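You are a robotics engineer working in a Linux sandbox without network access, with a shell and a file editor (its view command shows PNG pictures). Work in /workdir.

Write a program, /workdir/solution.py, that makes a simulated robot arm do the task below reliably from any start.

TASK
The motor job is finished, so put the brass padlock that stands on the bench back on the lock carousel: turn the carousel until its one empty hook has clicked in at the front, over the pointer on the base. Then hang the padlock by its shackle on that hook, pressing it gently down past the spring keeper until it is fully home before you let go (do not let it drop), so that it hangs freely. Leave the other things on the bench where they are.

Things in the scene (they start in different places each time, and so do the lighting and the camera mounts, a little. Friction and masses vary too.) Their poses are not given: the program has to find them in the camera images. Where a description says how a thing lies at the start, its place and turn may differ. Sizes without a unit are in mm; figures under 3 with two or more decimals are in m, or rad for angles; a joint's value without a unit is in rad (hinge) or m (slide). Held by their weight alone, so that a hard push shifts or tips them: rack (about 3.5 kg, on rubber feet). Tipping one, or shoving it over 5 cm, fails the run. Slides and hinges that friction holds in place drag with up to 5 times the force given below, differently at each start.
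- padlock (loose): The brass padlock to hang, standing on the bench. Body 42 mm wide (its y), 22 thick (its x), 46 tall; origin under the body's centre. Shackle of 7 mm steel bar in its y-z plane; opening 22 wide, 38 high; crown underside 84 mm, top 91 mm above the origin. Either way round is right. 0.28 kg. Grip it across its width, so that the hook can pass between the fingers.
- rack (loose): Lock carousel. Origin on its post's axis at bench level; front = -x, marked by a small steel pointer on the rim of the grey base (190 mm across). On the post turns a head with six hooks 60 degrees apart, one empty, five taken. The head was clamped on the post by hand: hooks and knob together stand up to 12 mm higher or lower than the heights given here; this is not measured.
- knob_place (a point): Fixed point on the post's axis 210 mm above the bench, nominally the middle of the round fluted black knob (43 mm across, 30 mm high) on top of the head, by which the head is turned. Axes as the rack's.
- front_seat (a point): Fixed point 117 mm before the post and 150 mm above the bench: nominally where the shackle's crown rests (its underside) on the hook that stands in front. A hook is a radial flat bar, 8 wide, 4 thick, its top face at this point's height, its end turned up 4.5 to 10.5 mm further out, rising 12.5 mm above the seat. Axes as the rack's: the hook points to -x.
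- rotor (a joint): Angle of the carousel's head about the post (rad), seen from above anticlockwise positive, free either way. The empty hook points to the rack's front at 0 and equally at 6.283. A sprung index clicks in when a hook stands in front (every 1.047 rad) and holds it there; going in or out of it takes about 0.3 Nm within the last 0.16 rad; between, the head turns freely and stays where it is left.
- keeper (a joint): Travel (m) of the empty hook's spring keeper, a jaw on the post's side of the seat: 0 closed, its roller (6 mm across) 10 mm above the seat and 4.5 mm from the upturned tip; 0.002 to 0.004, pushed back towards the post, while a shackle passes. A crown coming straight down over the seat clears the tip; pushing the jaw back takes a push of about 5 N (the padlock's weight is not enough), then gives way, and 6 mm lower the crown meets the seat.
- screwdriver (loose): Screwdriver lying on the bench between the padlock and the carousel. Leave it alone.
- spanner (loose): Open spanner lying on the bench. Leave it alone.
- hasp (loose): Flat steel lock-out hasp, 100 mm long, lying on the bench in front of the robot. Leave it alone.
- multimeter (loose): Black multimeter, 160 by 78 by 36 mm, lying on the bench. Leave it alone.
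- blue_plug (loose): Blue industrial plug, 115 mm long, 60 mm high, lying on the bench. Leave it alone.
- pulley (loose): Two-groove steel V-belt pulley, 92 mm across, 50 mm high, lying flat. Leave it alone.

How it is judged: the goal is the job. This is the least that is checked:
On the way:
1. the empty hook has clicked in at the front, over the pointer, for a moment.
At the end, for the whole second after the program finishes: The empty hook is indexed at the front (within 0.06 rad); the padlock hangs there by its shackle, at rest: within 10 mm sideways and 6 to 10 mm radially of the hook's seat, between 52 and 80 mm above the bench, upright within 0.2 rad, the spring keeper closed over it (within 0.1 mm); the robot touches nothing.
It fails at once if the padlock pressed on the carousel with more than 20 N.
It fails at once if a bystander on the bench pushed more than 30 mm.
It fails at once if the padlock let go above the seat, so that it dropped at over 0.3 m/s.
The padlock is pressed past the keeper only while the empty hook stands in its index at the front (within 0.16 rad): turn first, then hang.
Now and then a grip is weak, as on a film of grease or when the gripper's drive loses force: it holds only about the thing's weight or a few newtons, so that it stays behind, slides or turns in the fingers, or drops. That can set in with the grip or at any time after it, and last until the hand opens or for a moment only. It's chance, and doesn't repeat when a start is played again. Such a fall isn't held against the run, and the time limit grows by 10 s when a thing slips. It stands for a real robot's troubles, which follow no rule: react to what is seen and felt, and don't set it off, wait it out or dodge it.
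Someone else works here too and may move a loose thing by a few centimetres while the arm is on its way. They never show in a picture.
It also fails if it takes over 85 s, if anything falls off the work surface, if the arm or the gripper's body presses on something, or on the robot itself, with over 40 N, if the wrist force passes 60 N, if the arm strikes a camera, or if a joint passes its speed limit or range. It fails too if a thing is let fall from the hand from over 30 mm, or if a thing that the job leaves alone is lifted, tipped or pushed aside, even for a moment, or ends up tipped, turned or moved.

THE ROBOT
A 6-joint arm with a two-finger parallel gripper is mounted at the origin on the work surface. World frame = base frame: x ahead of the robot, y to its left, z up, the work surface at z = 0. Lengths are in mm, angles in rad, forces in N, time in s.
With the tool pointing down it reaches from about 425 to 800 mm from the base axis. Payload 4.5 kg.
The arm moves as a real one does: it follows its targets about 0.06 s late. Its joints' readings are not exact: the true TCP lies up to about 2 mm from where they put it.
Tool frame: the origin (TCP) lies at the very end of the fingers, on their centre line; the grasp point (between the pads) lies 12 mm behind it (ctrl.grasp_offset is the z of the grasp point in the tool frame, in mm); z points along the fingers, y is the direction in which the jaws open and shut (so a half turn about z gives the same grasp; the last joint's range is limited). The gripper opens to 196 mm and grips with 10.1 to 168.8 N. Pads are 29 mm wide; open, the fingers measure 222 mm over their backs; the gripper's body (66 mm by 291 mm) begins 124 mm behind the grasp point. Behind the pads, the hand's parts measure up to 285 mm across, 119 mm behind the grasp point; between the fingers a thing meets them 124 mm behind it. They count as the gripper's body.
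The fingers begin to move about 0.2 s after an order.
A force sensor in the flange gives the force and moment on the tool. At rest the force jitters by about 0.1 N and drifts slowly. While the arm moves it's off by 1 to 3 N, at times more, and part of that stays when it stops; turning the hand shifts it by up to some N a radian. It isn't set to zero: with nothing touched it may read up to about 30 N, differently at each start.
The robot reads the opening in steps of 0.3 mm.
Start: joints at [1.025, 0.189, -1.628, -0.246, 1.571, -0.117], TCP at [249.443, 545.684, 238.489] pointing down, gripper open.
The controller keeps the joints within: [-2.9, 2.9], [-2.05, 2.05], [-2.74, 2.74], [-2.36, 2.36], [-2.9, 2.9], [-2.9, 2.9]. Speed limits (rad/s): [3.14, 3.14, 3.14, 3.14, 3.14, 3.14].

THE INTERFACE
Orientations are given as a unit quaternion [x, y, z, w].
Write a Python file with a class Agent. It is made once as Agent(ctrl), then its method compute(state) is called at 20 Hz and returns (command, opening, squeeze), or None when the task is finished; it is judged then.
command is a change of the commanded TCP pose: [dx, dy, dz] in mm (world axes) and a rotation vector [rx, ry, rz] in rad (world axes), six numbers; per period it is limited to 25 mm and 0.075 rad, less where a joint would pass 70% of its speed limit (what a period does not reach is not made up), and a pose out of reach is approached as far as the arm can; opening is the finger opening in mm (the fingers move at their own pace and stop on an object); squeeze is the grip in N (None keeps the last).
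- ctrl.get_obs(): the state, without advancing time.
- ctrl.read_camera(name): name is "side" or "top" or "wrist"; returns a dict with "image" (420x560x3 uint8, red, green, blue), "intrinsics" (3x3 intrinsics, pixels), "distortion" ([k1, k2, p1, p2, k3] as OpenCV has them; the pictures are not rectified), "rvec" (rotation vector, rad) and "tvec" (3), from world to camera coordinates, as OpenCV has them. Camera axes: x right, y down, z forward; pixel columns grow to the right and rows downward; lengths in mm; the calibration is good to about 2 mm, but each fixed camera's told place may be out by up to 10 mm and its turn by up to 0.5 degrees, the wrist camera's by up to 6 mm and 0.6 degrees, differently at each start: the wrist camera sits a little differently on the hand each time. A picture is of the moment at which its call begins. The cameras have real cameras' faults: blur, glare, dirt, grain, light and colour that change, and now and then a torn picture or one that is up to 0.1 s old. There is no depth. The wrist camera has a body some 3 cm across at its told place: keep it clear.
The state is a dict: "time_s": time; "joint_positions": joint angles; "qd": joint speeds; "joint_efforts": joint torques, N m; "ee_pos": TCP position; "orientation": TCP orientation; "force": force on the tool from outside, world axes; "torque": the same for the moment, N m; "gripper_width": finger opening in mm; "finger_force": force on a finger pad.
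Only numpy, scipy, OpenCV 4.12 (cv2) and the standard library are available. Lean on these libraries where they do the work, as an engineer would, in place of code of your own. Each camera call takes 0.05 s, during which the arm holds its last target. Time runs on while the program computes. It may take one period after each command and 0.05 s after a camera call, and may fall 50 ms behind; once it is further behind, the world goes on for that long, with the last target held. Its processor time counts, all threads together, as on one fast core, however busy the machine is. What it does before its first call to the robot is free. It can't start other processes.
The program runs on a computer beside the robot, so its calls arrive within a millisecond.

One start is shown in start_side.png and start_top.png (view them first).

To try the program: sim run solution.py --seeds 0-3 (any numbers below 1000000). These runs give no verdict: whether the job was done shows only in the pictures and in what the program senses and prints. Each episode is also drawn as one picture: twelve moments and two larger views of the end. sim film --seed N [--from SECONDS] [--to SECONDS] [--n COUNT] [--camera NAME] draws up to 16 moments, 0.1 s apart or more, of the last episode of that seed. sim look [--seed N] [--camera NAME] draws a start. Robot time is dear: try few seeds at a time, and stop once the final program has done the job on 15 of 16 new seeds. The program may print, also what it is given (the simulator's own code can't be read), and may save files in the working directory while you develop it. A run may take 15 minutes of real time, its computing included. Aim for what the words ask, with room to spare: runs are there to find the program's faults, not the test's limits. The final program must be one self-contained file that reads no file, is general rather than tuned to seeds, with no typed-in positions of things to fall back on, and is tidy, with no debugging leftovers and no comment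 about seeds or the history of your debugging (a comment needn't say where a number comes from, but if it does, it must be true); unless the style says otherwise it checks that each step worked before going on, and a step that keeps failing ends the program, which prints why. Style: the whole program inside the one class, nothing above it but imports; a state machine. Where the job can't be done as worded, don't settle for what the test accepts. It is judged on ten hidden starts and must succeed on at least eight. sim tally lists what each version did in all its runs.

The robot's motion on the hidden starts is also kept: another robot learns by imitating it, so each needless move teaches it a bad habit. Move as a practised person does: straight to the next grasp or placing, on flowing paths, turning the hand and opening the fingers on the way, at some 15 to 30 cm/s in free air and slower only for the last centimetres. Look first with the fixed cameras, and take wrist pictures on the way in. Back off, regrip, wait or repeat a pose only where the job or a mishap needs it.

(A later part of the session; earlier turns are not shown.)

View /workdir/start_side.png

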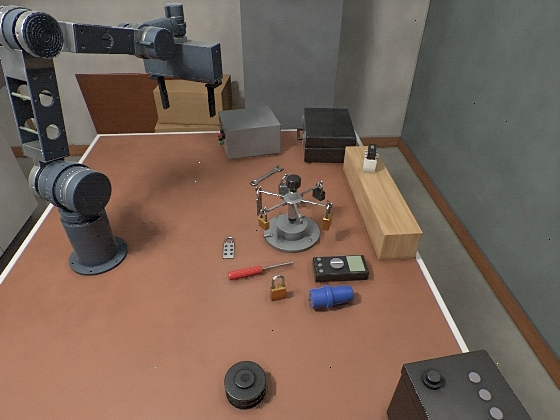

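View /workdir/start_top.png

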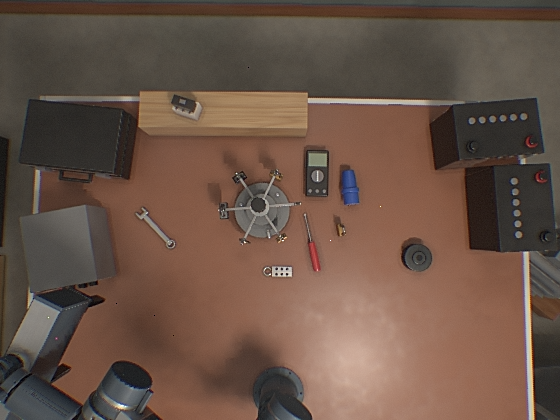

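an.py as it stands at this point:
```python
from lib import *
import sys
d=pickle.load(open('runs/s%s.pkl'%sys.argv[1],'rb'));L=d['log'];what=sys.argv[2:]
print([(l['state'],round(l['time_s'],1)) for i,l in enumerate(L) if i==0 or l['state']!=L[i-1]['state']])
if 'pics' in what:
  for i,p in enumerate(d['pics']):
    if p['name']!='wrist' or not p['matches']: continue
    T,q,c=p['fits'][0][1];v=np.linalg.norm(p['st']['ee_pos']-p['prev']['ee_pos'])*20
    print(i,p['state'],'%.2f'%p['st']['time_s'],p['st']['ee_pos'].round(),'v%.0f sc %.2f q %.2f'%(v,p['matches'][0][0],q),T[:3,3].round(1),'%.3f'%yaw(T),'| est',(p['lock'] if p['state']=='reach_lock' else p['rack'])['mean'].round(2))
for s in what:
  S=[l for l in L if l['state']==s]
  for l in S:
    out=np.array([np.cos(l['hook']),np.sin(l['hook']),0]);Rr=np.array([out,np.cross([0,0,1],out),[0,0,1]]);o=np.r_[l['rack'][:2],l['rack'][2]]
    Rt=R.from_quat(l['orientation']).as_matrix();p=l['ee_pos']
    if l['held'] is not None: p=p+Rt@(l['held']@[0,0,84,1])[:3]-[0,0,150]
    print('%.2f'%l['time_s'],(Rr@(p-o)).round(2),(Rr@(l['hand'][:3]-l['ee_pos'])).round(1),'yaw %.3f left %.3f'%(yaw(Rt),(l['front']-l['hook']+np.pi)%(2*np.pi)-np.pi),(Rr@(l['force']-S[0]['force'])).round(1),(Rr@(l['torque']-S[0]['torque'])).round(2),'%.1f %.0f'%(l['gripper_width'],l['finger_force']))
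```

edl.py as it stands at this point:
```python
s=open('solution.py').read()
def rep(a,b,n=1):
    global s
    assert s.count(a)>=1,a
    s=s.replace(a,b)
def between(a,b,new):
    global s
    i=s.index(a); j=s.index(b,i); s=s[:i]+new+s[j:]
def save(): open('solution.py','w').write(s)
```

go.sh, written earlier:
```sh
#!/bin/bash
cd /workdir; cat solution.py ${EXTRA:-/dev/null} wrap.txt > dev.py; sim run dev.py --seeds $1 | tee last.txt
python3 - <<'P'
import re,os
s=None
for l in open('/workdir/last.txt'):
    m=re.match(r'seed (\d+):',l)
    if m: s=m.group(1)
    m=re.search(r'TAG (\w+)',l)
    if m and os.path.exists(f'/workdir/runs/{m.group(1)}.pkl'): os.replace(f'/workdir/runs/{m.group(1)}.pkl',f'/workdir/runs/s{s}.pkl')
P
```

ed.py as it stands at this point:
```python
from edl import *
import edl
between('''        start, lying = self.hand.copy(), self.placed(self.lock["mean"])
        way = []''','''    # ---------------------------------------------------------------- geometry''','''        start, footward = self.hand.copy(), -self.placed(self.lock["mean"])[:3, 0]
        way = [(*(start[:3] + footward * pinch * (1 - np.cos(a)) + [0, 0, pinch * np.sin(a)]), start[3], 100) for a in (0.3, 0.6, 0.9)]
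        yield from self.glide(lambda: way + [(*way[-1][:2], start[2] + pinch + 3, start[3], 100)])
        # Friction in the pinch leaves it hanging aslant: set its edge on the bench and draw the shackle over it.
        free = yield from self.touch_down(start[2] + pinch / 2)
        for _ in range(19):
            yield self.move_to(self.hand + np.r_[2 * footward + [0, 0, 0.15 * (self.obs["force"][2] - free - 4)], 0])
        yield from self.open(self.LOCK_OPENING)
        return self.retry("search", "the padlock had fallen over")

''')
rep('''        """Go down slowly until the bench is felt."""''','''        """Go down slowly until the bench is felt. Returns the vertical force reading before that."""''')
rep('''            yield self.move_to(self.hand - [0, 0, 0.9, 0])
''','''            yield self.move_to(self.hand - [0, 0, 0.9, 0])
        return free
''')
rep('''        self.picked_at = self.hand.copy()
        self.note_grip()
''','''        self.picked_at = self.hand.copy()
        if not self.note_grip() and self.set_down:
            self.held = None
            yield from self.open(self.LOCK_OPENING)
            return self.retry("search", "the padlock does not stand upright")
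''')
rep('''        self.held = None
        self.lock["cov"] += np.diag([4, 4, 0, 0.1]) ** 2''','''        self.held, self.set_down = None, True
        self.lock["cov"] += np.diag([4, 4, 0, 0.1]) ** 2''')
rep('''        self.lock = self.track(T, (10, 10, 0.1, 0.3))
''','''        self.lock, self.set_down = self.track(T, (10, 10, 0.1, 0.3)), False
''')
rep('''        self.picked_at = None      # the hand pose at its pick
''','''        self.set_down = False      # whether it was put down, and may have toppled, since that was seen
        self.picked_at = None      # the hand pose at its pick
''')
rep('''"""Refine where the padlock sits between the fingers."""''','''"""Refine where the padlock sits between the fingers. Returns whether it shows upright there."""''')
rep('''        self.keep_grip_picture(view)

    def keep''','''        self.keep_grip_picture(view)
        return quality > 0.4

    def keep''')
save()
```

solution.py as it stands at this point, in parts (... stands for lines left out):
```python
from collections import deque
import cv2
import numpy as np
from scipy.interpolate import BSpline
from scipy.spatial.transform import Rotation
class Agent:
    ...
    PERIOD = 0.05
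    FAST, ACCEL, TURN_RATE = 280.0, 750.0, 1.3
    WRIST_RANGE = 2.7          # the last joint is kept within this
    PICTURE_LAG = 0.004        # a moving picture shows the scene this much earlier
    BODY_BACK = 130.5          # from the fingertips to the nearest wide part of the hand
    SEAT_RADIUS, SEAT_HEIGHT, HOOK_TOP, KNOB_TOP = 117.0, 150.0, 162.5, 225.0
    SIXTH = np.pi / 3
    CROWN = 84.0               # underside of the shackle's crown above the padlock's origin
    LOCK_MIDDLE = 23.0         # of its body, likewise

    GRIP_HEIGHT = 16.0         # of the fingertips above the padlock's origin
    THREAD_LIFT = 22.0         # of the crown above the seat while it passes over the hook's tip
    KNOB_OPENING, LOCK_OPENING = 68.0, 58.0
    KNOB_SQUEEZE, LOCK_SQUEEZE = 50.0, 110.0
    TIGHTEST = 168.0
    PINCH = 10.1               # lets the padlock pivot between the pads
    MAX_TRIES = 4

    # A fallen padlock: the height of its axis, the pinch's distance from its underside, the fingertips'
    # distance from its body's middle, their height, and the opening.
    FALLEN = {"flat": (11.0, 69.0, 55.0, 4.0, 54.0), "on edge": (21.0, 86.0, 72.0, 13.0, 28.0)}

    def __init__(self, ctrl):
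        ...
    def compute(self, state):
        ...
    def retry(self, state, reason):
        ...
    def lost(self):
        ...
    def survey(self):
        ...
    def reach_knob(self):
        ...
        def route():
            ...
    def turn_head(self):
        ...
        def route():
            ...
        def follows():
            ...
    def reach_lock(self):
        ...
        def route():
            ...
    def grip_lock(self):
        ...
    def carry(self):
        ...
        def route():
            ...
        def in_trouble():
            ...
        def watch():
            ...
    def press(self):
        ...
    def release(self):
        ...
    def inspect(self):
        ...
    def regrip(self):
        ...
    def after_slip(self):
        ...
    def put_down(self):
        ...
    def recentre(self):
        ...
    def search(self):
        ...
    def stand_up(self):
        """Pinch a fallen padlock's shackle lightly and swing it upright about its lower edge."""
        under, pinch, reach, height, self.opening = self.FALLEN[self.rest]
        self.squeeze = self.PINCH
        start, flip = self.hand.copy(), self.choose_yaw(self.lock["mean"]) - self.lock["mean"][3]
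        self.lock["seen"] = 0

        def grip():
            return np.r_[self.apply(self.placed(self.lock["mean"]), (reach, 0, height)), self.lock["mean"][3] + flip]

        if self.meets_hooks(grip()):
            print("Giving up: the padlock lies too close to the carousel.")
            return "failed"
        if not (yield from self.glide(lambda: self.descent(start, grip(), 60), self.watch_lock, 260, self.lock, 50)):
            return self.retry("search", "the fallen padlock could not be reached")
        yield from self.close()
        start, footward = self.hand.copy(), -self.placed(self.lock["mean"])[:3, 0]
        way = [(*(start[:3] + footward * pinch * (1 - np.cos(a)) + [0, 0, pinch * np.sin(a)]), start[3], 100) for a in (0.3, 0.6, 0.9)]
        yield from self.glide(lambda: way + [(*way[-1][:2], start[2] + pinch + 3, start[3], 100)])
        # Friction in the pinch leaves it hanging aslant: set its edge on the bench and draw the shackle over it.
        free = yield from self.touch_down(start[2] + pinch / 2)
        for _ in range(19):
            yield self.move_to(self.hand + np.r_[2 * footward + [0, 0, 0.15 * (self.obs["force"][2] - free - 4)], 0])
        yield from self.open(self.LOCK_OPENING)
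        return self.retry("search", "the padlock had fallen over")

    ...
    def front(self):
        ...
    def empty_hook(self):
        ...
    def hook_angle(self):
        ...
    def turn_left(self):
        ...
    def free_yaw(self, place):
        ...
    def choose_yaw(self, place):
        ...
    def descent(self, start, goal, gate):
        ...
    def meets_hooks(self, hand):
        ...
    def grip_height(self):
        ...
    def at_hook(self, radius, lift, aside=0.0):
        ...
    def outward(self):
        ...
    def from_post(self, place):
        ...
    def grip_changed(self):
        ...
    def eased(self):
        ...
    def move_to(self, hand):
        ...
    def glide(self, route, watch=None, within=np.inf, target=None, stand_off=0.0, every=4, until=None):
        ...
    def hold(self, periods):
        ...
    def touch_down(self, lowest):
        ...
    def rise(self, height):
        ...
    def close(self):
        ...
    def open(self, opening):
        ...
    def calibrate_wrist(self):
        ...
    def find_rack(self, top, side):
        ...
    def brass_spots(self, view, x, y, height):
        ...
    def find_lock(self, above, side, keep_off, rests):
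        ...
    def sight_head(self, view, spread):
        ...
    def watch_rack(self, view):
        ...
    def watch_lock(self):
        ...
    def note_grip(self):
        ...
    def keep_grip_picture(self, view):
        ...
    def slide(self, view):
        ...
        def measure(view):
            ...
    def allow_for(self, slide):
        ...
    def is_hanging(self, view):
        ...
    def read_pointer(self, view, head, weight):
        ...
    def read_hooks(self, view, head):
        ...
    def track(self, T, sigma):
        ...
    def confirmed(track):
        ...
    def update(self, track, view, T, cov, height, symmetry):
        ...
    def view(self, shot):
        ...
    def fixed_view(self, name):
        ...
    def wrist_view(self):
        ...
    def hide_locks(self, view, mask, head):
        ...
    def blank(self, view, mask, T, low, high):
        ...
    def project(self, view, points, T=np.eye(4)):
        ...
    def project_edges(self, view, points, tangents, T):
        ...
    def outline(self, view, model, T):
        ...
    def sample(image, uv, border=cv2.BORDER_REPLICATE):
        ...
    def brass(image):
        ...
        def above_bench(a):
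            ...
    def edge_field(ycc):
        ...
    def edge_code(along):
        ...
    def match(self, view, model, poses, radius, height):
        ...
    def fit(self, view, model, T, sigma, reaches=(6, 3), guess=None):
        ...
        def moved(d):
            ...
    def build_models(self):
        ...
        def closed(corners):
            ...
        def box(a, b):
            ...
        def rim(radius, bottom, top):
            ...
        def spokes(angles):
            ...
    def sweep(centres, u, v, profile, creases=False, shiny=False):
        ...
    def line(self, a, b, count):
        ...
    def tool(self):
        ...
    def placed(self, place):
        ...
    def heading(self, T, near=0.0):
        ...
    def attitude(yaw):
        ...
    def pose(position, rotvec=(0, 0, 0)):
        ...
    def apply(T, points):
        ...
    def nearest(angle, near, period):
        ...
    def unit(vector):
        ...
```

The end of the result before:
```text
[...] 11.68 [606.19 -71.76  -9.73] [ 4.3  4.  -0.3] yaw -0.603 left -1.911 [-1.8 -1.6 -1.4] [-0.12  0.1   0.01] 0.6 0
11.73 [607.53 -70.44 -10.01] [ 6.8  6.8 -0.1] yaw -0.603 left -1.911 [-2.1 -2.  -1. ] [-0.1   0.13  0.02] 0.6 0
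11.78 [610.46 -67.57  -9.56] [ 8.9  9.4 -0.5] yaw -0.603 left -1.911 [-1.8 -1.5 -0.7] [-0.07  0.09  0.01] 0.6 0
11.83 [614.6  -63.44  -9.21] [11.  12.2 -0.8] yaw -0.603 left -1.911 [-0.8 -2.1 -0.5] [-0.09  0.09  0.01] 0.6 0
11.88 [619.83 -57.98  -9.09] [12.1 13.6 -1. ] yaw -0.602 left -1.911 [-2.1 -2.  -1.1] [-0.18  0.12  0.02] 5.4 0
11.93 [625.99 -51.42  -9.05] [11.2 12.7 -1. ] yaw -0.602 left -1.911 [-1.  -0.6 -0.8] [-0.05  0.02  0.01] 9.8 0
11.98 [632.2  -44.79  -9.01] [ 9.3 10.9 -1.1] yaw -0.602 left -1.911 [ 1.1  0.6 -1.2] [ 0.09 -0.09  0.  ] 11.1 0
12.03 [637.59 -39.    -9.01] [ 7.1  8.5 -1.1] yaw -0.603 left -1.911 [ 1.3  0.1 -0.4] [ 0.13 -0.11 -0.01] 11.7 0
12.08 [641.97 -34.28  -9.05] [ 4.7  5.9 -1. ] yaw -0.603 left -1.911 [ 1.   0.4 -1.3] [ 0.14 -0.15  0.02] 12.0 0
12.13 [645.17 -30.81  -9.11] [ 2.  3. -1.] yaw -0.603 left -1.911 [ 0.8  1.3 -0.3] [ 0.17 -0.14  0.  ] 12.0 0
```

```bash
cd /workdir && sim film --seed 12 --from 15.5 --to 19.3 --n 16 --camera side; python3 an.py 12 stand_up | cut -c1-200 | sed -n '45,112p'
```

View /workdir/pics/film_31_12.png

```text
picture: /workdir/pics/part_4_12.png
15.88 [690.08  22.93   5.66] [-0.4 -1.2  9.6] yaw -0.580 left -1.911 [ 0.3  0.1 -2.9] [ 0.12  0.   -0.01] 35.4 10
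15.93 [689.67  22.43   9.28] [-1.1 -2.  13.2] yaw -0.580 left -1.911 [ 0.7  0.  -2.9] [ 0.09 -0.04  0.  ] 35.4 10
15.98 [688.97  21.59  14.89] [-1.8 -2.7 14.3] yaw -0.580 left -1.911 [ 0.2  0.7 -3. ] [ 0.08 -0.06  0.  ] 35.4 10
16.03 [688.09  20.55  22.24] [-2.3 -3.2 12. ] yaw -0.580 left -1.911 [ 0.6  0.8 -1.2] [ 0.06 -0.03 -0.  ] 35.4 10
16.08 [687.22  19.52  29.78] [-3.  -4.   8.9] yaw -0.581 left -1.911 [0.1 0.4 1.2] [ 0.08 -0.04 -0.01] 35.4 10
16.13 [686.12  18.23  35.87] [-3.6 -4.7  7. ] yaw -0.581 left -1.911 [1.1 0.5 0.4] [ 0.12 -0.09 -0.  ] 35.4 10
16.18 [684.45  16.34  40.4 ] [-3.9 -5.1  6.5] yaw -0.581 left -1.911 [ 0.4  0.8 -0.5] [ 0.07 -0.08  0.  ] 35.4 10
16.23 [682.4   14.04  44.21] [-4.  -5.2  6.4] yaw -0.581 left -1.911 [ 0.5  0.4 -1.1] [ 0.06 -0.04 -0.03] 35.4 10
16.28 [680.22  11.58  47.83] [-3.8 -4.9  6.9] yaw -0.581 left -1.911 [ 0.8  0.6 -1. ] [ 0.04 -0.04 -0.03] 35.4 10
16.33 [678.02   9.09  51.46] [-2.8 -3.9  7.9] yaw -0.581 left -1.911 [ 0.3  0.1 -1.2] [ 0.02 -0.01 -0.02] 35.4 10
16.38 [676.05   6.88  55.33] [-1.7 -2.6  8.8] yaw -0.581 left -1.911 [-0.2 -0.2 -1.8] [-0.03  0.05 -0.01] 35.4 10
16.43 [674.65   5.31  59.72] [-0.7 -1.5  9.4] yaw -0.580 left -1.911 [ 0.3 -0.4 -2.5] [-0.01  0.01 -0.01] 35.4 10
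16.48 [673.85   4.38  64.59] [-0.1 -0.8  8.8] yaw -0.580 left -1.911 [ 0.3  0.7 -1.3] [ 0.12 -0.12 -0.01] 35.4 10
16.53 [673.24   3.71  69.24] [ 0.5 -0.2  6.6] yaw -0.580 left -1.911 [-0.3 -0.3 -1.8] [ 0.06 -0.05 -0.01] 35.4 10
16.58 [673.11   3.56  73.45] [ 0.6 -0.   2.7] yaw -0.580 left -1.911 [-0.3 -0.  -0.3] [-0.02  0.01 -0.01] 35.4 10
16.63 [673.34   3.78  76.32] [ 0.4 -0.3 -0.2] yaw -0.580 left -1.911 [-0.2 -0.1  0.7] [ 0.02 -0.02  0.  ] 35.4 10
16.68 [673.48   3.92  77.2 ] [ 0.3 -0.4 -1.1] yaw -0.580 left -1.911 [0.6 0.5 0.1] [ 0.12 -0.09 -0.01] 35.4 10
16.73 [673.33   3.77  77.04] [ 0.4 -0.2 -0.9] yaw -0.580 left -1.911 [ 0.3 -0.  -1.7] [ 0.04 -0.01 -0.01] 35.4 10
16.78 [673.3    3.74  77.01] [ 0.4 -0.2 -1.8] yaw -0.580 left -1.911 [ 0.   0.2 -1.6] [ 0.02  0.   -0.  ] 35.4 10
16.83 [673.3    3.74  77.01] [ 0.4 -0.2 -2.7] yaw -0.580 left -1.911 [ 0.1 -0.2 -1.1] [ 0.04 -0.03 -0.01] 35.4 10
16.88 [673.45   3.9   76.77] [ 0.3 -0.4 -3.3] yaw -0.580 left -1.911 [ 0.5 -0.2 -1. ] [ 0.05 -0.03 -0.  ] 35.4 10
16.93 [673.61   4.05  76.1 ] [ 0.1 -0.5 -3.6] yaw -0.580 left -1.911 [ 0.6  0.3 -1. ] [ 0.06 -0.04 -0.  ] 35.4 10
16.98 [673.61   4.04  75.05] [ 0.1 -0.5 -3.4] yaw -0.580 left -1.911 [ 0.5 -0.2 -1.2] [ 0.07 -0.04 -0.01] 35.4 10
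17.03 [673.52   3.98  73.88] [ 0.2 -0.4 -3.1] yaw -0.580 left -1.911 [ 0.8 -0.1 -1.5] [ 0.05 -0.02 -0.01] 35.4 10
17.08 [673.46   3.9   72.72] [ 0.3 -0.4 -2.9] yaw -0.580 left -1.911 [ 0.8 -0.  -1.7] [ 0.05 -0.03 -0.01] 35.4 10
17.13 [673.43   3.87  71.65] [ 0.3 -0.3 -2.7] yaw -0.580 left -1.911 [ 0.4 -0.2 -1.6] [ 0.06 -0.03 -0.01] 35.4 10
17.18 [673.41   3.85  70.63] [ 0.3 -0.3 -2.6] yaw -0.580 left -1.911 [ 0.1  0.1 -1.9] [ 0.06 -0.02 -0.01] 35.4 10
17.23 [673.4    3.84  69.65] [ 0.3 -0.3 -2.5] yaw -0.580 left -1.911 [ 0.3  0.2 -1.7] [ 0.05 -0.04 -0.  ] 35.4 10
17.28 [673.39   3.84  68.69] [ 0.3 -0.3 -2.4] yaw -0.580 left -1.911 [ 0.7 -0.1 -1.7] [ 0.06 -0.03 -0.01] 35.4 10
17.33 [673.39   3.83  67.75] [ 0.3 -0.3 -2.4] yaw -0.580 left -1.911 [ 0.3 -0.3 -1.7] [ 0.07 -0.04 -0.01] 35.4 10
17.38 [673.38   3.83  66.81] [ 0.3 -0.3 -2.4] yaw -0.580 left -1.911 [ 0.2 -0.2 -1.3] [ 0.06 -0.04 -0.01] 35.4 10
17.43 [673.38   3.82  65.89] [ 0.4 -0.3 -2.3] yaw -0.580 left -1.911 [ 0.6 -0.4 -1.1] [ 0.08 -0.04 -0.  ] 35.4 10
17.48 [673.38   3.83  64.98] [ 0.4 -0.3 -2.3] yaw -0.580 left -1.911 [ 0.5 -0.5 -1.7] [ 0.06 -0.03 -0.02] 35.4 10
17.53 [673.38   3.82  64.06] [ 0.4 -0.3 -2.3] yaw -0.580 left -1.911 [ 0.3 -0.1 -1.2] [ 0.07 -0.03 -0.01] 35.4 10
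17.58 [673.38   3.82  63.15] [ 0.4 -0.3 -2.3] yaw -0.580 left -1.911 [ 0.6  0.4 -1.2] [ 0.07 -0.01 -0.01] 35.4 10
17.63 [673.38   3.83  62.26] [ 0.4 -0.3 -2.3] yaw -0.580 left -1.911 [ 0.4  0.  -1.4] [ 0.07 -0.03 -0.  ] 35.4 10
17.68 [673.4    3.84  61.38] [ 0.3 -0.3 -2.3] yaw -0.580 left -1.911 [1.1 0.2 0.3] [ 0.15 -0.1  -0.02] 35.4 10
17.73 [673.61   4.    60.78] [ 0.1 -0.5 -2.6] yaw -0.580 left -1.911 [ 1.1 -0.   0.9] [ 0.13 -0.05 -0.02] 35.4 10
17.78 [673.84   4.2   60.25] [-1.4 -2.2 -2. ] yaw -0.580 left -1.911 [0.9 0.  3. ] [ 0.2  -0.08 -0.01] 35.4 10
17.83 [673.79   4.09  59.73] [-2.7 -3.6 -1. ] yaw -0.580 left -1.911 [3.  1.9 5.6] [ 0.52 -0.35 -0.02] 35.4 10
17.88 [672.63   2.75  58.98] [-2.8 -3.7  0. ] yaw -0.580 left -1.911 [1.8 0.8 4.4] [ 0.3  -0.11 -0.03] 35.4 10
17.93 [671.     0.97  58.73] [-2.5 -3.5  0.7] yaw -0.580 left -1.911 [1.3 0.6 4.9] [ 0.22 -0.05 -0.02] 35.4 10
17.98 [669.53  -0.64  58.97] [-2.4 -3.3  0.8] yaw -0.580 left -1.911 [1.2 1.  4.7] [ 0.22 -0.05 -0.03] 35.4 10
18.03 [668.15  -2.19  59.4 ] [-2.3 -3.3  0.5] yaw -0.580 left -1.911 [1.1 0.9 3.6] [ 0.24 -0.06 -0.03] 35.4 10
18.08 [666.76  -3.75  59.76] [-2.3 -3.2  0.2] yaw -0.580 left -1.911 [0.8 0.3 2.9] [ 0.22 -0.09 -0.01] 35.4 10
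18.13 [665.37  -5.31  59.99] [-2.2 -3.2 -0. ] yaw -0.580 left -1.911 [1.5 0.5 2.3] [ 0.2  -0.06 -0.03] 35.4 10
18.18 [664.    -6.87  60.07] [-2.1 -3.1 -0.1] yaw -0.580 left -1.911 [1.2 0.8 2.1] [ 0.18 -0.06 -0.03] 35.4 10
18.23 [662.66  -8.4   60.09] [-2.1 -3.1 -0.1] yaw -0.580 left -1.911 [0.8 0.9 2.6] [ 0.19 -0.08 -0.02] 35.4 10
18.28 [661.33  -9.9   60.11] [-2.1 -3.1 -0.2] yaw -0.580 left -1.911 [0.6 0.9 2.1] [ 0.19 -0.07 -0.01] 35.4 10
18.33 [660.01 -11.4   60.15] [-2.1 -3.1 -0.3] yaw -0.580 left -1.911 [0.9 1.1 2.3] [ 0.18 -0.07 -0.02] 35.4 10
18.38 [658.72 -12.88  60.2 ] [-2.1 -3.1 -0.3] yaw -0.580 left -1.911 [1.1 0.8 2.3] [ 0.18 -0.04 -0.04] 35.4 10
18.43 [657.42 -14.37  60.22] [-2.2 -3.1 -0.3] yaw -0.580 left -1.911 [1.  0.5 2.4] [ 0.19 -0.05 -0.03] 35.4 10
18.48 [656.11 -15.86  60.24] [-2.2 -3.2 -0.4] yaw -0.580 left -1.911 [0.7 0.4 1.9] [ 0.17 -0.07 -0.03] 35.4 10
18.53 [654.8  -17.35  60.26] [-2.2 -3.2 -0.5] yaw -0.580 left -1.911 [0.9 0.2 2.1] [ 0.19 -0.06 -0.02] 35.4 10
18.58 [653.5  -18.83  60.24] [-2.2 -3.2 -0.5] yaw -0.580 left -1.911 [1.4 0.4 2.5] [ 0.17 -0.06 -0.03] 35.4 10
18.63 [652.19 -20.32  60.23] [-2.2 -3.2 -0.5] yaw -0.580 left -1.911 [1.2 0.7 2. ] [ 0.17 -0.05 -0.03] 35.4 10
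18.68 [650.88 -21.82  60.23] [-2.2 -3.2 -0.6] yaw -0.580 left -1.911 [1.5 1.  2.3] [ 0.16 -0.05 -0.03] 35.4 10
18.73 [649.58 -23.31  60.23] [-0.9 -1.7 -0.5] yaw -0.580 left -1.911 [0.9 0.8 2.6] [ 0.18 -0.05 -0.03] 35.4 10
18.78 [648.49 -24.53  60.18] [ 0.2 -0.5 -0.5] yaw -0.580 left -1.911 [-0.4 -0.1  1.9] [ 0.    0.07 -0.03] 35.4 10
18.83 [648.18 -24.86  60.14] [ 0.5 -0.2 -0.5] yaw -0.580 left -1.911 [0.4 0.7 2.1] [ 0.12 -0.01 -0.03] 35.4 10
18.88 [648.19 -24.87  60.16] [ 0.5 -0.2 -0.5] yaw -0.580 left -1.911 [0.6 0.6 1.9] [ 0.14 -0.01 -0.03] 35.4 10
18.93 [648.19 -24.87  60.16] [ 0.5 -0.2 -0.5] yaw -0.580 left -1.911 [0.9 0.8 2. ] [ 0.15 -0.   -0.02] 35.4 10
18.98 [648.18 -24.88  60.14] [ 0.5 -0.1 -0.5] yaw -0.580 left -1.911 [0.3 0.4 1.1] [-0.    0.03 -0.02] 40.1 0
19.03 [648.18 -24.89  60.14] [ 0.5 -0.1 -0.5] yaw -0.580 left -1.911 [0.5 0.1 1. ] [-0.    0.02 -0.01] 49.0 0
20.08 [631.91 -43.45 200.96] [ 1.4  0.9 -1.8] yaw -0.580 left -1.911 [ 0.1 -0.1  0.3] [-0.01  0.01 -0.  ] 87.8 0
20.36 [632.06 -43.32 200.85] [ 3.4  3.4 -3.3] yaw -0.580 left -1.911 [-1.  -1.1  1.6] [-0.09  0.1  -0.01] 87.8 0
20.41 [633.23 -42.18 200.19] [ 5.4  6.1 -5.2] yaw -0.579 left -1.911 [-1.  -1.4  2.4] [-0.09  0.1  -0.  ] 87.8 0
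20.46 [635.5  -39.88 198.53] [ 7.4  8.8 -7.2] yaw -0.577 left -1.911 [-0.4 -2.   2.7] [-0.12  0.1   0.  ] 87.8 0
```

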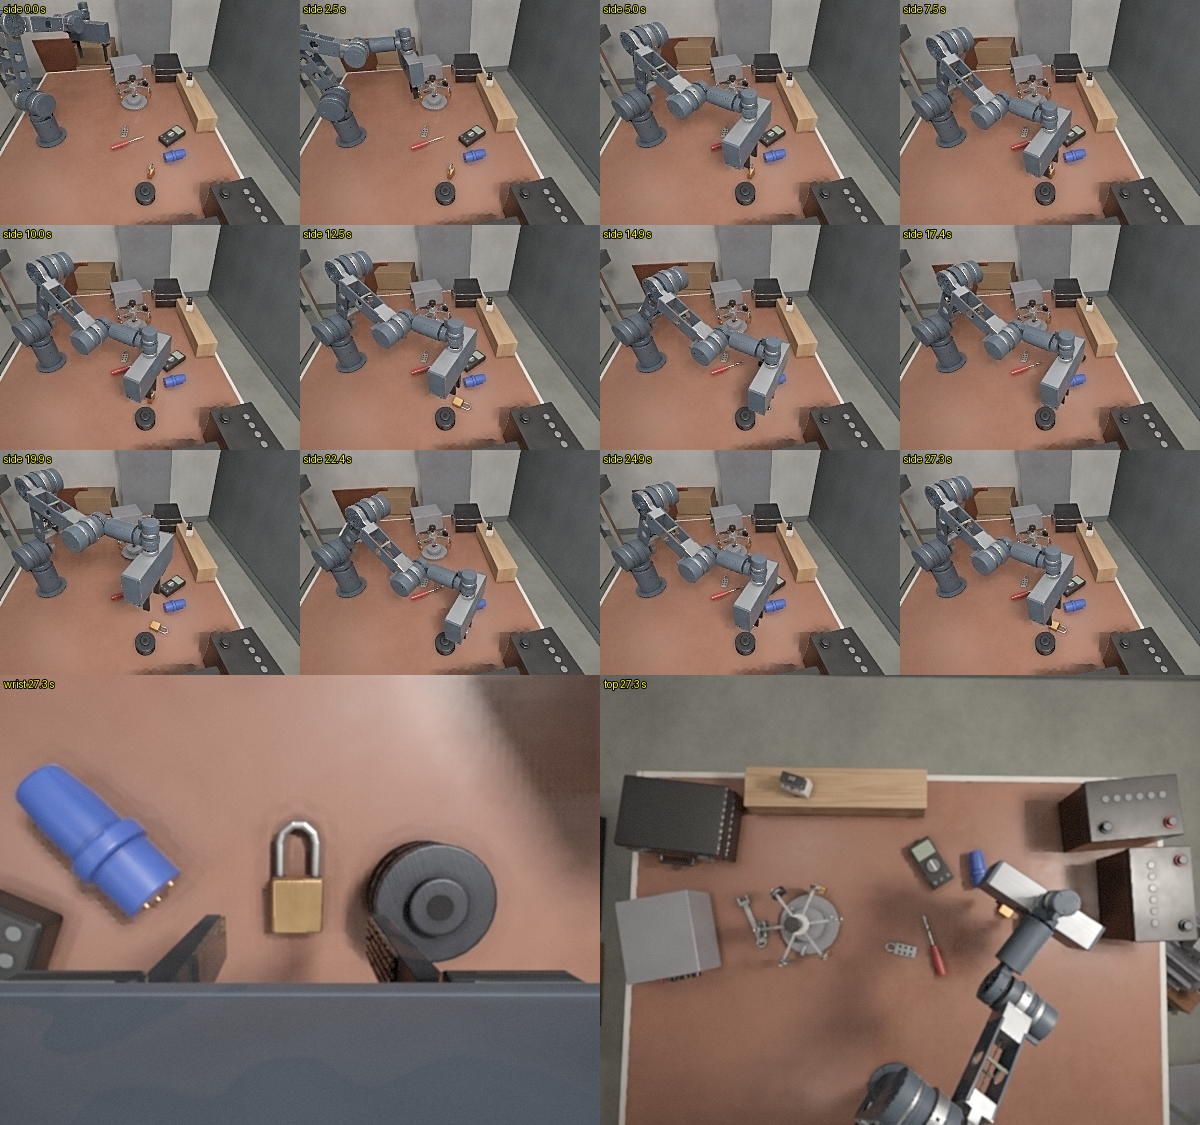

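```bash
cd /workdir && cat > ed.py <<'E'
from edl import *
between('''        start, footward = self.hand''','''        yield from self.open(self.LOCK_OPENING)
        return self.retry("search", "the padlock had fallen''','''        self.opening = self.grip_width - 0.8
        while self.obs["finger_force"] > self.PINCH:    # even the least squeeze is too firm a pivot
            self.opening += 0.1
            yield from self.hold(3)
        start, footward = self.hand.copy(), -self.placed(self.lock["mean"])[:3, 0]
        way = [(*(start[:3] + footward * pinch * (1 - np.cos(a)) + [0, 0, (pinch + 4) * np.sin(a) - under * (1 - np.cos(a)) / 2]), start[3], 70)
               for a in np.linspace(0, np.pi / 2, 6)[1:]]
        yield from self.glide(lambda: way)
        yield from self.touch_down(start[2] + pinch / 2)
''')
rep('''        """Go down slowly until the bench is felt. Returns the vertical force reading before that."""''','''        """Go down slowly until the bench is felt."""''')
rep('''        return free
''','')
rep('''        self.squeeze = self.PINCH
''','''        self.squeeze = self.LIGHTEST
''')
rep('''    TIGHTEST = 168.0
    PINCH = 10.1               # lets the padlock pivot between the pads
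''','''    LIGHTEST, TIGHTEST = 10.1, 168.0
    PINCH = 4.2                # a pad force that lets the padlock pivot under its own weight
''')
rep('''Pinch a fallen padlock's shackle lightly and swing it upright about its lower edge.''','''Pinch a fallen padlock's shackle lightly, lift until it hangs upright, and set it down.''')
save()
s=open('inj_top.txt').read()
i=s.index("        yield from s.open(80)"); j=s.index("        yield from s.open(60)")
open('inj_top.txt','w').write(s[:i]+s[j:])
E
python3 ed.py; EXTRA=inj_top.txt ./go.sh 12;  python3 an.py 12 stand_up | cut -c1-200 | sed -n '1p;38,112p'
```

```text
seed 12: ran (20.97 s, 0.42 s of it while the program computed)
  peaks (forces smoothed over 0.04 s; joint_speed as a share of its limit): {'wrist_N': 7.06, 'joint_speed': 0.22}
  printed:
    16.2 s: the padlock had fallen over, trying again.
    regripped upright
    TAG 9e4f7c16 done
seed 12 drawn, picture: /workdir/pics/film_32_12.png
1 run
[('reach_knob', 0.0), ('reach_lock', 0.3), ('grip_lock', 5.8), ('carry', 6.2), ('search', 8.5), ('stand_up', 9.5), ('search', 16.2), ('reach_lock', 17.2), ('grip_lock', 19.2), ('done', 19.6)]
11.88 [689.98  23.43   3.87] [0.6 0.1 0.3] yaw -0.576 left -1.911 [-0.1  0.1  1.3] [ 0.03 -0.03  0.02] 54.0 0
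11.93 [689.98  23.43   3.87] [0.6 0.1 0.3] yaw -0.576 left -1.911 [-0.1 -0.   1.4] [ 0.02 -0.01  0.01] 54.0 0
11.97 [689.99  23.44   3.88] [0.6 0.  0.3] yaw -0.576 left -1.911 [-0.1  0.   1.7] [ 0.03 -0.02  0.  ] 49.3 0
12.03 [689.99  23.44   3.89] [0.6 0.  0.3] yaw -0.576 left -1.911 [0.4 0.  1.5] [ 0.03 -0.03  0.01] 40.1 0
12.07 [689.96  23.46   3.89] [0.6 0.  0.3] yaw -0.576 left -1.911 [-0.1 -0.5  1.7] [-0.11 -0.    0.02] 35.4 10
12.12 [689.96  23.46   3.88] [0.6 0.  0.3] yaw -0.576 left -1.911 [ 0.  -0.6  1.6] [-0.09  0.    0.02] 35.4 10
12.18 [689.96  23.46   3.89] [0.6 0.  0.3] yaw -0.576 left -1.911 [ 0.  -0.6  1.5] [-0.09 -0.    0.02] 35.4 10
12.22 [689.97  23.47   3.89] [0.6 0.  0.3] yaw -0.576 left -1.911 [-0.1 -0.5  0.8] [-0.08  0.02  0.01] 35.4 10
12.28 [689.98  23.48   3.9 ] [0.6 0.  0.3] yaw -0.576 left -1.911 [-0.1 -0.2  0.5] [-0.06  0.01  0.01] 35.4 10
12.32 [689.99  23.5    3.93] [ 0.6 -0.   0.2] yaw -0.576 left -1.911 [-0.1 -0.1  0.3] [-0.04  0.03  0.01] 35.4 10
12.38 [690.02  23.52   3.96] [ 0.6 -0.   0.2] yaw -0.576 left -1.911 [-0.2 -0.4  0. ] [-0.03  0.03  0.01] 35.4 10
12.43 [690.05  23.55   4.  ] [ 0.6 -0.1  0.2] yaw -0.576 left -1.911 [-0.1 -0.3  0.1] [-0.02  0.03  0.01] 35.4 10
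12.47 [690.08  23.59   4.09] [ 0.5 -0.1  0.1] yaw -0.576 left -1.911 [-0.3 -0.3 -0. ] [-0.02  0.03  0.01] 35.4 10
12.53 [690.14  23.64   4.23] [ 0.5 -0.2 -0.1] yaw -0.576 left -1.911 [-0.3 -0.1  0.1] [-0.01  0.03  0.  ] 35.4 10
12.57 [690.19  23.69   4.36] [ 0.4 -0.2 -0.2] yaw -0.576 left -1.911 [-0.5 -0.4  0. ] [0.01 0.02 0.01] 35.4 10
12.62 [690.22  23.73   4.46] [ 0.4 -0.2 -0.3] yaw -0.576 left -1.911 [-0.4 -0.2  0.1] [0.01 0.02 0.02] 35.4 10
12.68 [690.25  23.75   4.54] [ 0.4 -0.3 -0.4] yaw -0.576 left -1.911 [-0.5 -0.4 -0.3] [-0.01  0.01  0.02] 35.4 10
12.72 [690.27  23.77   4.59] [ 0.3 -0.3 -0.4] yaw -0.576 left -1.911 [-0.6 -0.4 -0.2] [-0.    0.02  0.02] 35.4 10
12.78 [690.28  23.78   4.63] [ 0.3 -0.3 -0.5] yaw -0.576 left -1.911 [-0.4 -0.5  0. ] [0.01 0.02 0.02] 35.4 10
12.82 [690.29  23.79   4.66] [ 0.3 -0.3 -0.5] yaw -0.576 left -1.911 [-0.5 -0.2 -0.1] [0.01 0.02 0.02] 35.4 10
12.88 [690.29  23.8    4.68] [ 0.3 -0.3 -0.5] yaw -0.576 left -1.911 [-0.6 -0.4 -0.1] [0.01 0.02 0.02] 35.4 10
12.93 [690.3   23.81   4.71] [ 0.3 -0.3 -0.6] yaw -0.576 left -1.911 [-0.4 -0.7  0. ] [0.   0.01 0.02] 35.4 10
12.97 [690.31  23.81   4.72] [ 0.3 -0.3 -0.6] yaw -0.576 left -1.911 [-0.3 -0.3 -0. ] [0.01 0.02 0.02] 35.4 10
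13.03 [690.31  23.82   4.72] [ 0.3 -0.3 -0.6] yaw -0.576 left -1.911 [-0.7 -0.4 -0.2] [0.01 0.01 0.02] 35.4 10
13.07 [690.31  23.81   4.72] [ 0.3 -0.3 -0.6] yaw -0.576 left -1.911 [-0.5 -0.4 -0.2] [0.01 0.02 0.02] 35.4 10
13.12 [690.31  23.82   4.73] [ 0.3 -0.3 -0.6] yaw -0.576 left -1.911 [-0.4 -0.4 -0.2] [0.02 0.01 0.01] 35.4 10
13.18 [690.32  23.82   4.74] [ 0.3 -0.3 -0.6] yaw -0.576 left -1.911 [-0.7 -0.2 -0.2] [0.01 0.02 0.02] 35.4 10
13.22 [690.31  23.82   4.74] [ 0.3 -0.3 -0.6] yaw -0.576 left -1.911 [-0.6 -0.4 -0. ] [0.04 0.   0.02] 35.4 10
13.28 [690.31  23.82   4.75] [ 0.3 -0.3 -0.6] yaw -0.576 left -1.911 [-0.3 -0.3  0. ] [ 0.04 -0.01  0.02] 35.4 8
13.32 [690.31  23.81   4.74] [ 0.3 -0.3 -0.6] yaw -0.576 left -1.911 [-0.3 -0.4 -0.2] [ 0.04 -0.02  0.02] 35.4 8
13.38 [690.31  23.81   4.75] [ 0.3 -0.3 -0.6] yaw -0.576 left -1.911 [-0.4 -0.5 -0.1] [ 0.04 -0.03  0.03] 35.4 8
13.43 [690.31  23.82   4.75] [ 0.3 -0.3 -0.6] yaw -0.576 left -1.911 [-0.2 -0.3 -0.1] [ 0.04 -0.03  0.02] 35.4 7
13.47 [690.31  23.81   4.75] [ 0.3 -0.3 -0.6] yaw -0.576 left -1.911 [-0.3 -0.3 -0. ] [ 0.05 -0.02  0.03] 35.4 7
13.53 [690.31  23.81   4.75] [ 0.3 -0.3 -0.6] yaw -0.576 left -1.911 [-0.4 -0.3 -0.1] [ 0.04 -0.02  0.02] 35.4 7
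13.57 [690.31  23.82   4.75] [ 0.3 -0.3 -0.6] yaw -0.576 left -1.911 [-0.2 -0.3 -0. ] [ 0.04 -0.02  0.02] 35.7 5
13.62 [690.3   23.82   4.75] [ 0.3 -0.3 -0.6] yaw -0.576 left -1.911 [-0.3 -0.3 -0.1] [ 0.04 -0.03  0.03] 35.7 5
13.68 [690.31  23.81   4.75] [ 0.3 -0.3 -0.6] yaw -0.576 left -1.911 [-0.3 -0.4 -0.4] [ 0.04 -0.02  0.03] 35.7 5
13.72 [690.31  23.82   4.76] [ 0.3 -0.3 -0.6] yaw -0.576 left -1.911 [-0.4 -0.2  0. ] [ 0.03 -0.02  0.02] 35.7 4
13.78 [690.31  23.81   4.75] [ 0.1 -0.5  1.3] yaw -0.576 left -1.911 [-0.4 -0.4 -0.1] [ 0.03 -0.02  0.02] 35.7 4
13.82 [690.23  23.73   4.99] [-0.2 -0.9  4.7] yaw -0.576 left -1.911 [ 0.3 -0.1 -1.3] [ 0.12 -0.09  0.02] 35.7 4
13.88 [689.99  23.49   6.67] [-0.6 -1.5  8.6] yaw -0.576 left -1.911 [ 0.   0.1 -1.6] [0.05 0.01 0.01] 35.7 3
13.93 [689.55  23.05  10.29] [-1.3 -2.3 12.3] yaw -0.576 left -1.911 [-0.6 -0.5 -1.6] [ 0.01 -0.02  0.02] 35.7 3
13.97 [688.81  22.29  15.85] [-1.7 -2.8 12.8] yaw -0.576 left -1.911 [ 0.2  0.8 -3.1] [ 0.02 -0.03  0.01] 35.7 3
14.03 [687.89  21.38  23.  ] [-1.8 -3.  10. ] yaw -0.576 left -1.911 [-0.1  0.7 -0.4] [-0.01  0.02  0.02] 35.7 3
14.07 [687.14  20.63  29.99] [-2.  -3.5  6.4] yaw -0.576 left -1.911 [0.6 1.2 1.8] [0.01 0.01 0.01] 35.7 3
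14.12 [686.29  19.77  35.19] [-2.3 -3.8  4.3] yaw -0.576 left -1.911 [-0.3  0.7  1.7] [ 0.04 -0.04  0.01] 35.7 3
14.18 [685.04  18.51  38.6 ] [-2.2 -4.   3.9] yaw -0.576 left -1.911 [ 0.8 -0.8  0.4] [ 0.03 -0.02  0.02] 35.7 3
14.22 [683.57  16.96  41.14] [-2.  -3.9  4.2] yaw -0.576 left -1.911 [ 0.6  1.1 -0.8] [-0.02 -0.04  0.02] 35.7 3
14.28 [682.14  15.29  43.57] [-2.  -3.8  4.6] yaw -0.576 left -1.911 [ 0.3 -0.2 -0.2] [-0.01  0.    0.01] 35.7 3
14.32 [680.76  13.62  46.13] [-2.1 -3.9  4.7] yaw -0.576 left -1.911 [-0.1 -0.5 -0.7] [-0.    0.    0.01] 35.7 3
14.38 [679.4   11.91  48.78] [-2.3 -4.   4.5] yaw -0.576 left -1.911 [ 0.2 -0.3 -0.4] [ 0.01 -0.01  0.  ] 35.7 3
14.43 [677.98  10.14  51.41] [-2.6 -4.2  4.3] yaw -0.576 left -1.911 [ 0.4 -0.2 -0.9] [ 0.01  0.   -0.  ] 35.7 3
14.47 [676.46   8.26  53.93] [-2.8 -4.3  4. ] yaw -0.576 left -1.911 [-0.1 -0.1 -0.2] [ 0.01  0.01 -0.  ] 35.7 3
14.53 [674.83   6.29  56.31] [-3.1 -4.5  3.7] yaw -0.576 left -1.911 [-0.6 -0.3 -0.8] [ 0.01 -0.01  0.02] 35.7 3
14.57 [673.07   4.19  58.53] [-3.2 -4.6  3.4] yaw -0.576 left -1.911 [-0.3  0.  -0.8] [-0.   -0.03  0.01] 35.7 2
14.62 [671.1    1.88  60.46] [-3.3 -4.6  3.2] yaw -0.576 left -1.911 [-0.3  0.1 -0.7] [ 0.01 -0.02  0.01] 35.7 2
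14.68 [669.04  -0.5   62.19] [-3.3 -4.5  3.1] yaw -0.576 left -1.911 [-0.6 -0.2 -1.3] [-0.04  0.    0.01] 35.7 2
14.72 [667.05  -2.83  63.87] [-3.4 -4.7  2.7] yaw -0.576 left -1.911 [-0.8  0.4 -1.6] [-0.04  0.01  0.01] 35.7 2
14.78 [665.03  -5.18  65.41] [-3.5 -4.8  2.2] yaw -0.576 left -1.911 [ 0.4 -0.4 -1.8] [ 0.02 -0.02 -0.01] 35.7 2
14.82 [662.99  -7.54  66.81] [-3.7 -5.   1.7] yaw -0.576 left -1.911 [ 0.6  0.8 -0.9] [ 0.11 -0.1   0.  ] 35.7 2
14.88 [660.92  -9.94  68.04] [-3.9 -5.2  1.2] yaw -0.576 left -1.911 [ 0.4 -0.1 -1.1] [ 0.16 -0.14  0.01] 35.7 2
14.93 [658.78 -12.43  69.03] [-4.  -5.3  0.9] yaw -0.576 left -1.911 [ 0.6 -0.  -0.8] [ 0.13 -0.11  0.01] 35.7 2
14.97 [656.52 -15.03  69.75] [-4.  -5.3  0.7] yaw -0.576 left -1.911 [ 1.  -0.2 -2.1] [ 0.04 -0.04 -0.  ] 35.7 2
15.03 [654.21 -17.68  70.29] [-4.  -5.3  0.6] yaw -0.576 left -1.911 [ 1.   0.1 -2.5] [-0.01 -0.    0.  ] 35.7 2
15.07 [651.91 -20.32  70.78] [-4.  -5.3  0.5] yaw -0.576 left -1.911 [ 0.5 -0.5 -1.9] [-0.05  0.04  0.  ] 35.7 2
15.12 [649.64 -22.94  71.23] [-3.7 -4.9  0.3] yaw -0.576 left -1.911 [-0.4 -0.7 -1.8] [-0.05  0.02  0.01] 35.7 2
15.18 [647.45 -25.45  71.66] [-2.1 -3.1 -0. ] yaw -0.576 left -1.911 [-0.7 -1.2 -2.1] [-0.01 -0.01  0.01] 35.7 2
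15.22 [645.72 -27.42  72.03] [-0.4 -1.1 -0.4] yaw -0.576 left -1.911 [-0.8 -1.1 -1.9] [-0.08  0.08 -0.  ] 35.7 2
15.28 [644.97 -28.26  72.23] [ 0.3 -0.3 -0.6] yaw -0.576 left -1.911 [-0.4 -1.  -1.4] [-0.04  0.06 -0.  ] 35.7 2
15.32 [644.88 -28.39  72.27] [ 0.4 -0.2 -0.6] yaw -0.576 left -1.911 [ 0.3 -0.5 -1.7] [-0.01  0.03 -0.01] 35.7 2
15.38 [644.9  -28.4   72.27] [ 0.4 -0.2 -1.5] yaw -0.576 left -1.911 [ 0.1 -0.3 -1.5] [-0.01  0.01 -0.  ] 35.7 2
15.43 [644.96 -28.34  72.32] [ 0.4 -0.2 -2.5] yaw -0.576 left -1.911 [ 0.1 -0.2 -2.1] [-0.01  0.   -0.  ] 35.7 2
15.47 [645.27 -28.04  72.4 ] [ 0.  -0.5 -3.4] yaw -0.576 left -1.911 [ 0.4  0.3 -0.9] [ 0.05 -0.06 -0.  ] 35.7 2
15.53 [645.42 -27.88  71.82] [-0.1 -0.7 -3.8] yaw -0.576 left -1.911 [ 0.4  0.1 -0.9] [ 0.08 -0.07  0.01] 35.7 2
15.57 [645.35 -27.96  70.75] [-0.  -0.6 -3.6] yaw -0.576 left -1.911 [-0.1  0.  -1.6] [ 0.04 -0.04  0.01] 35.7 2
```

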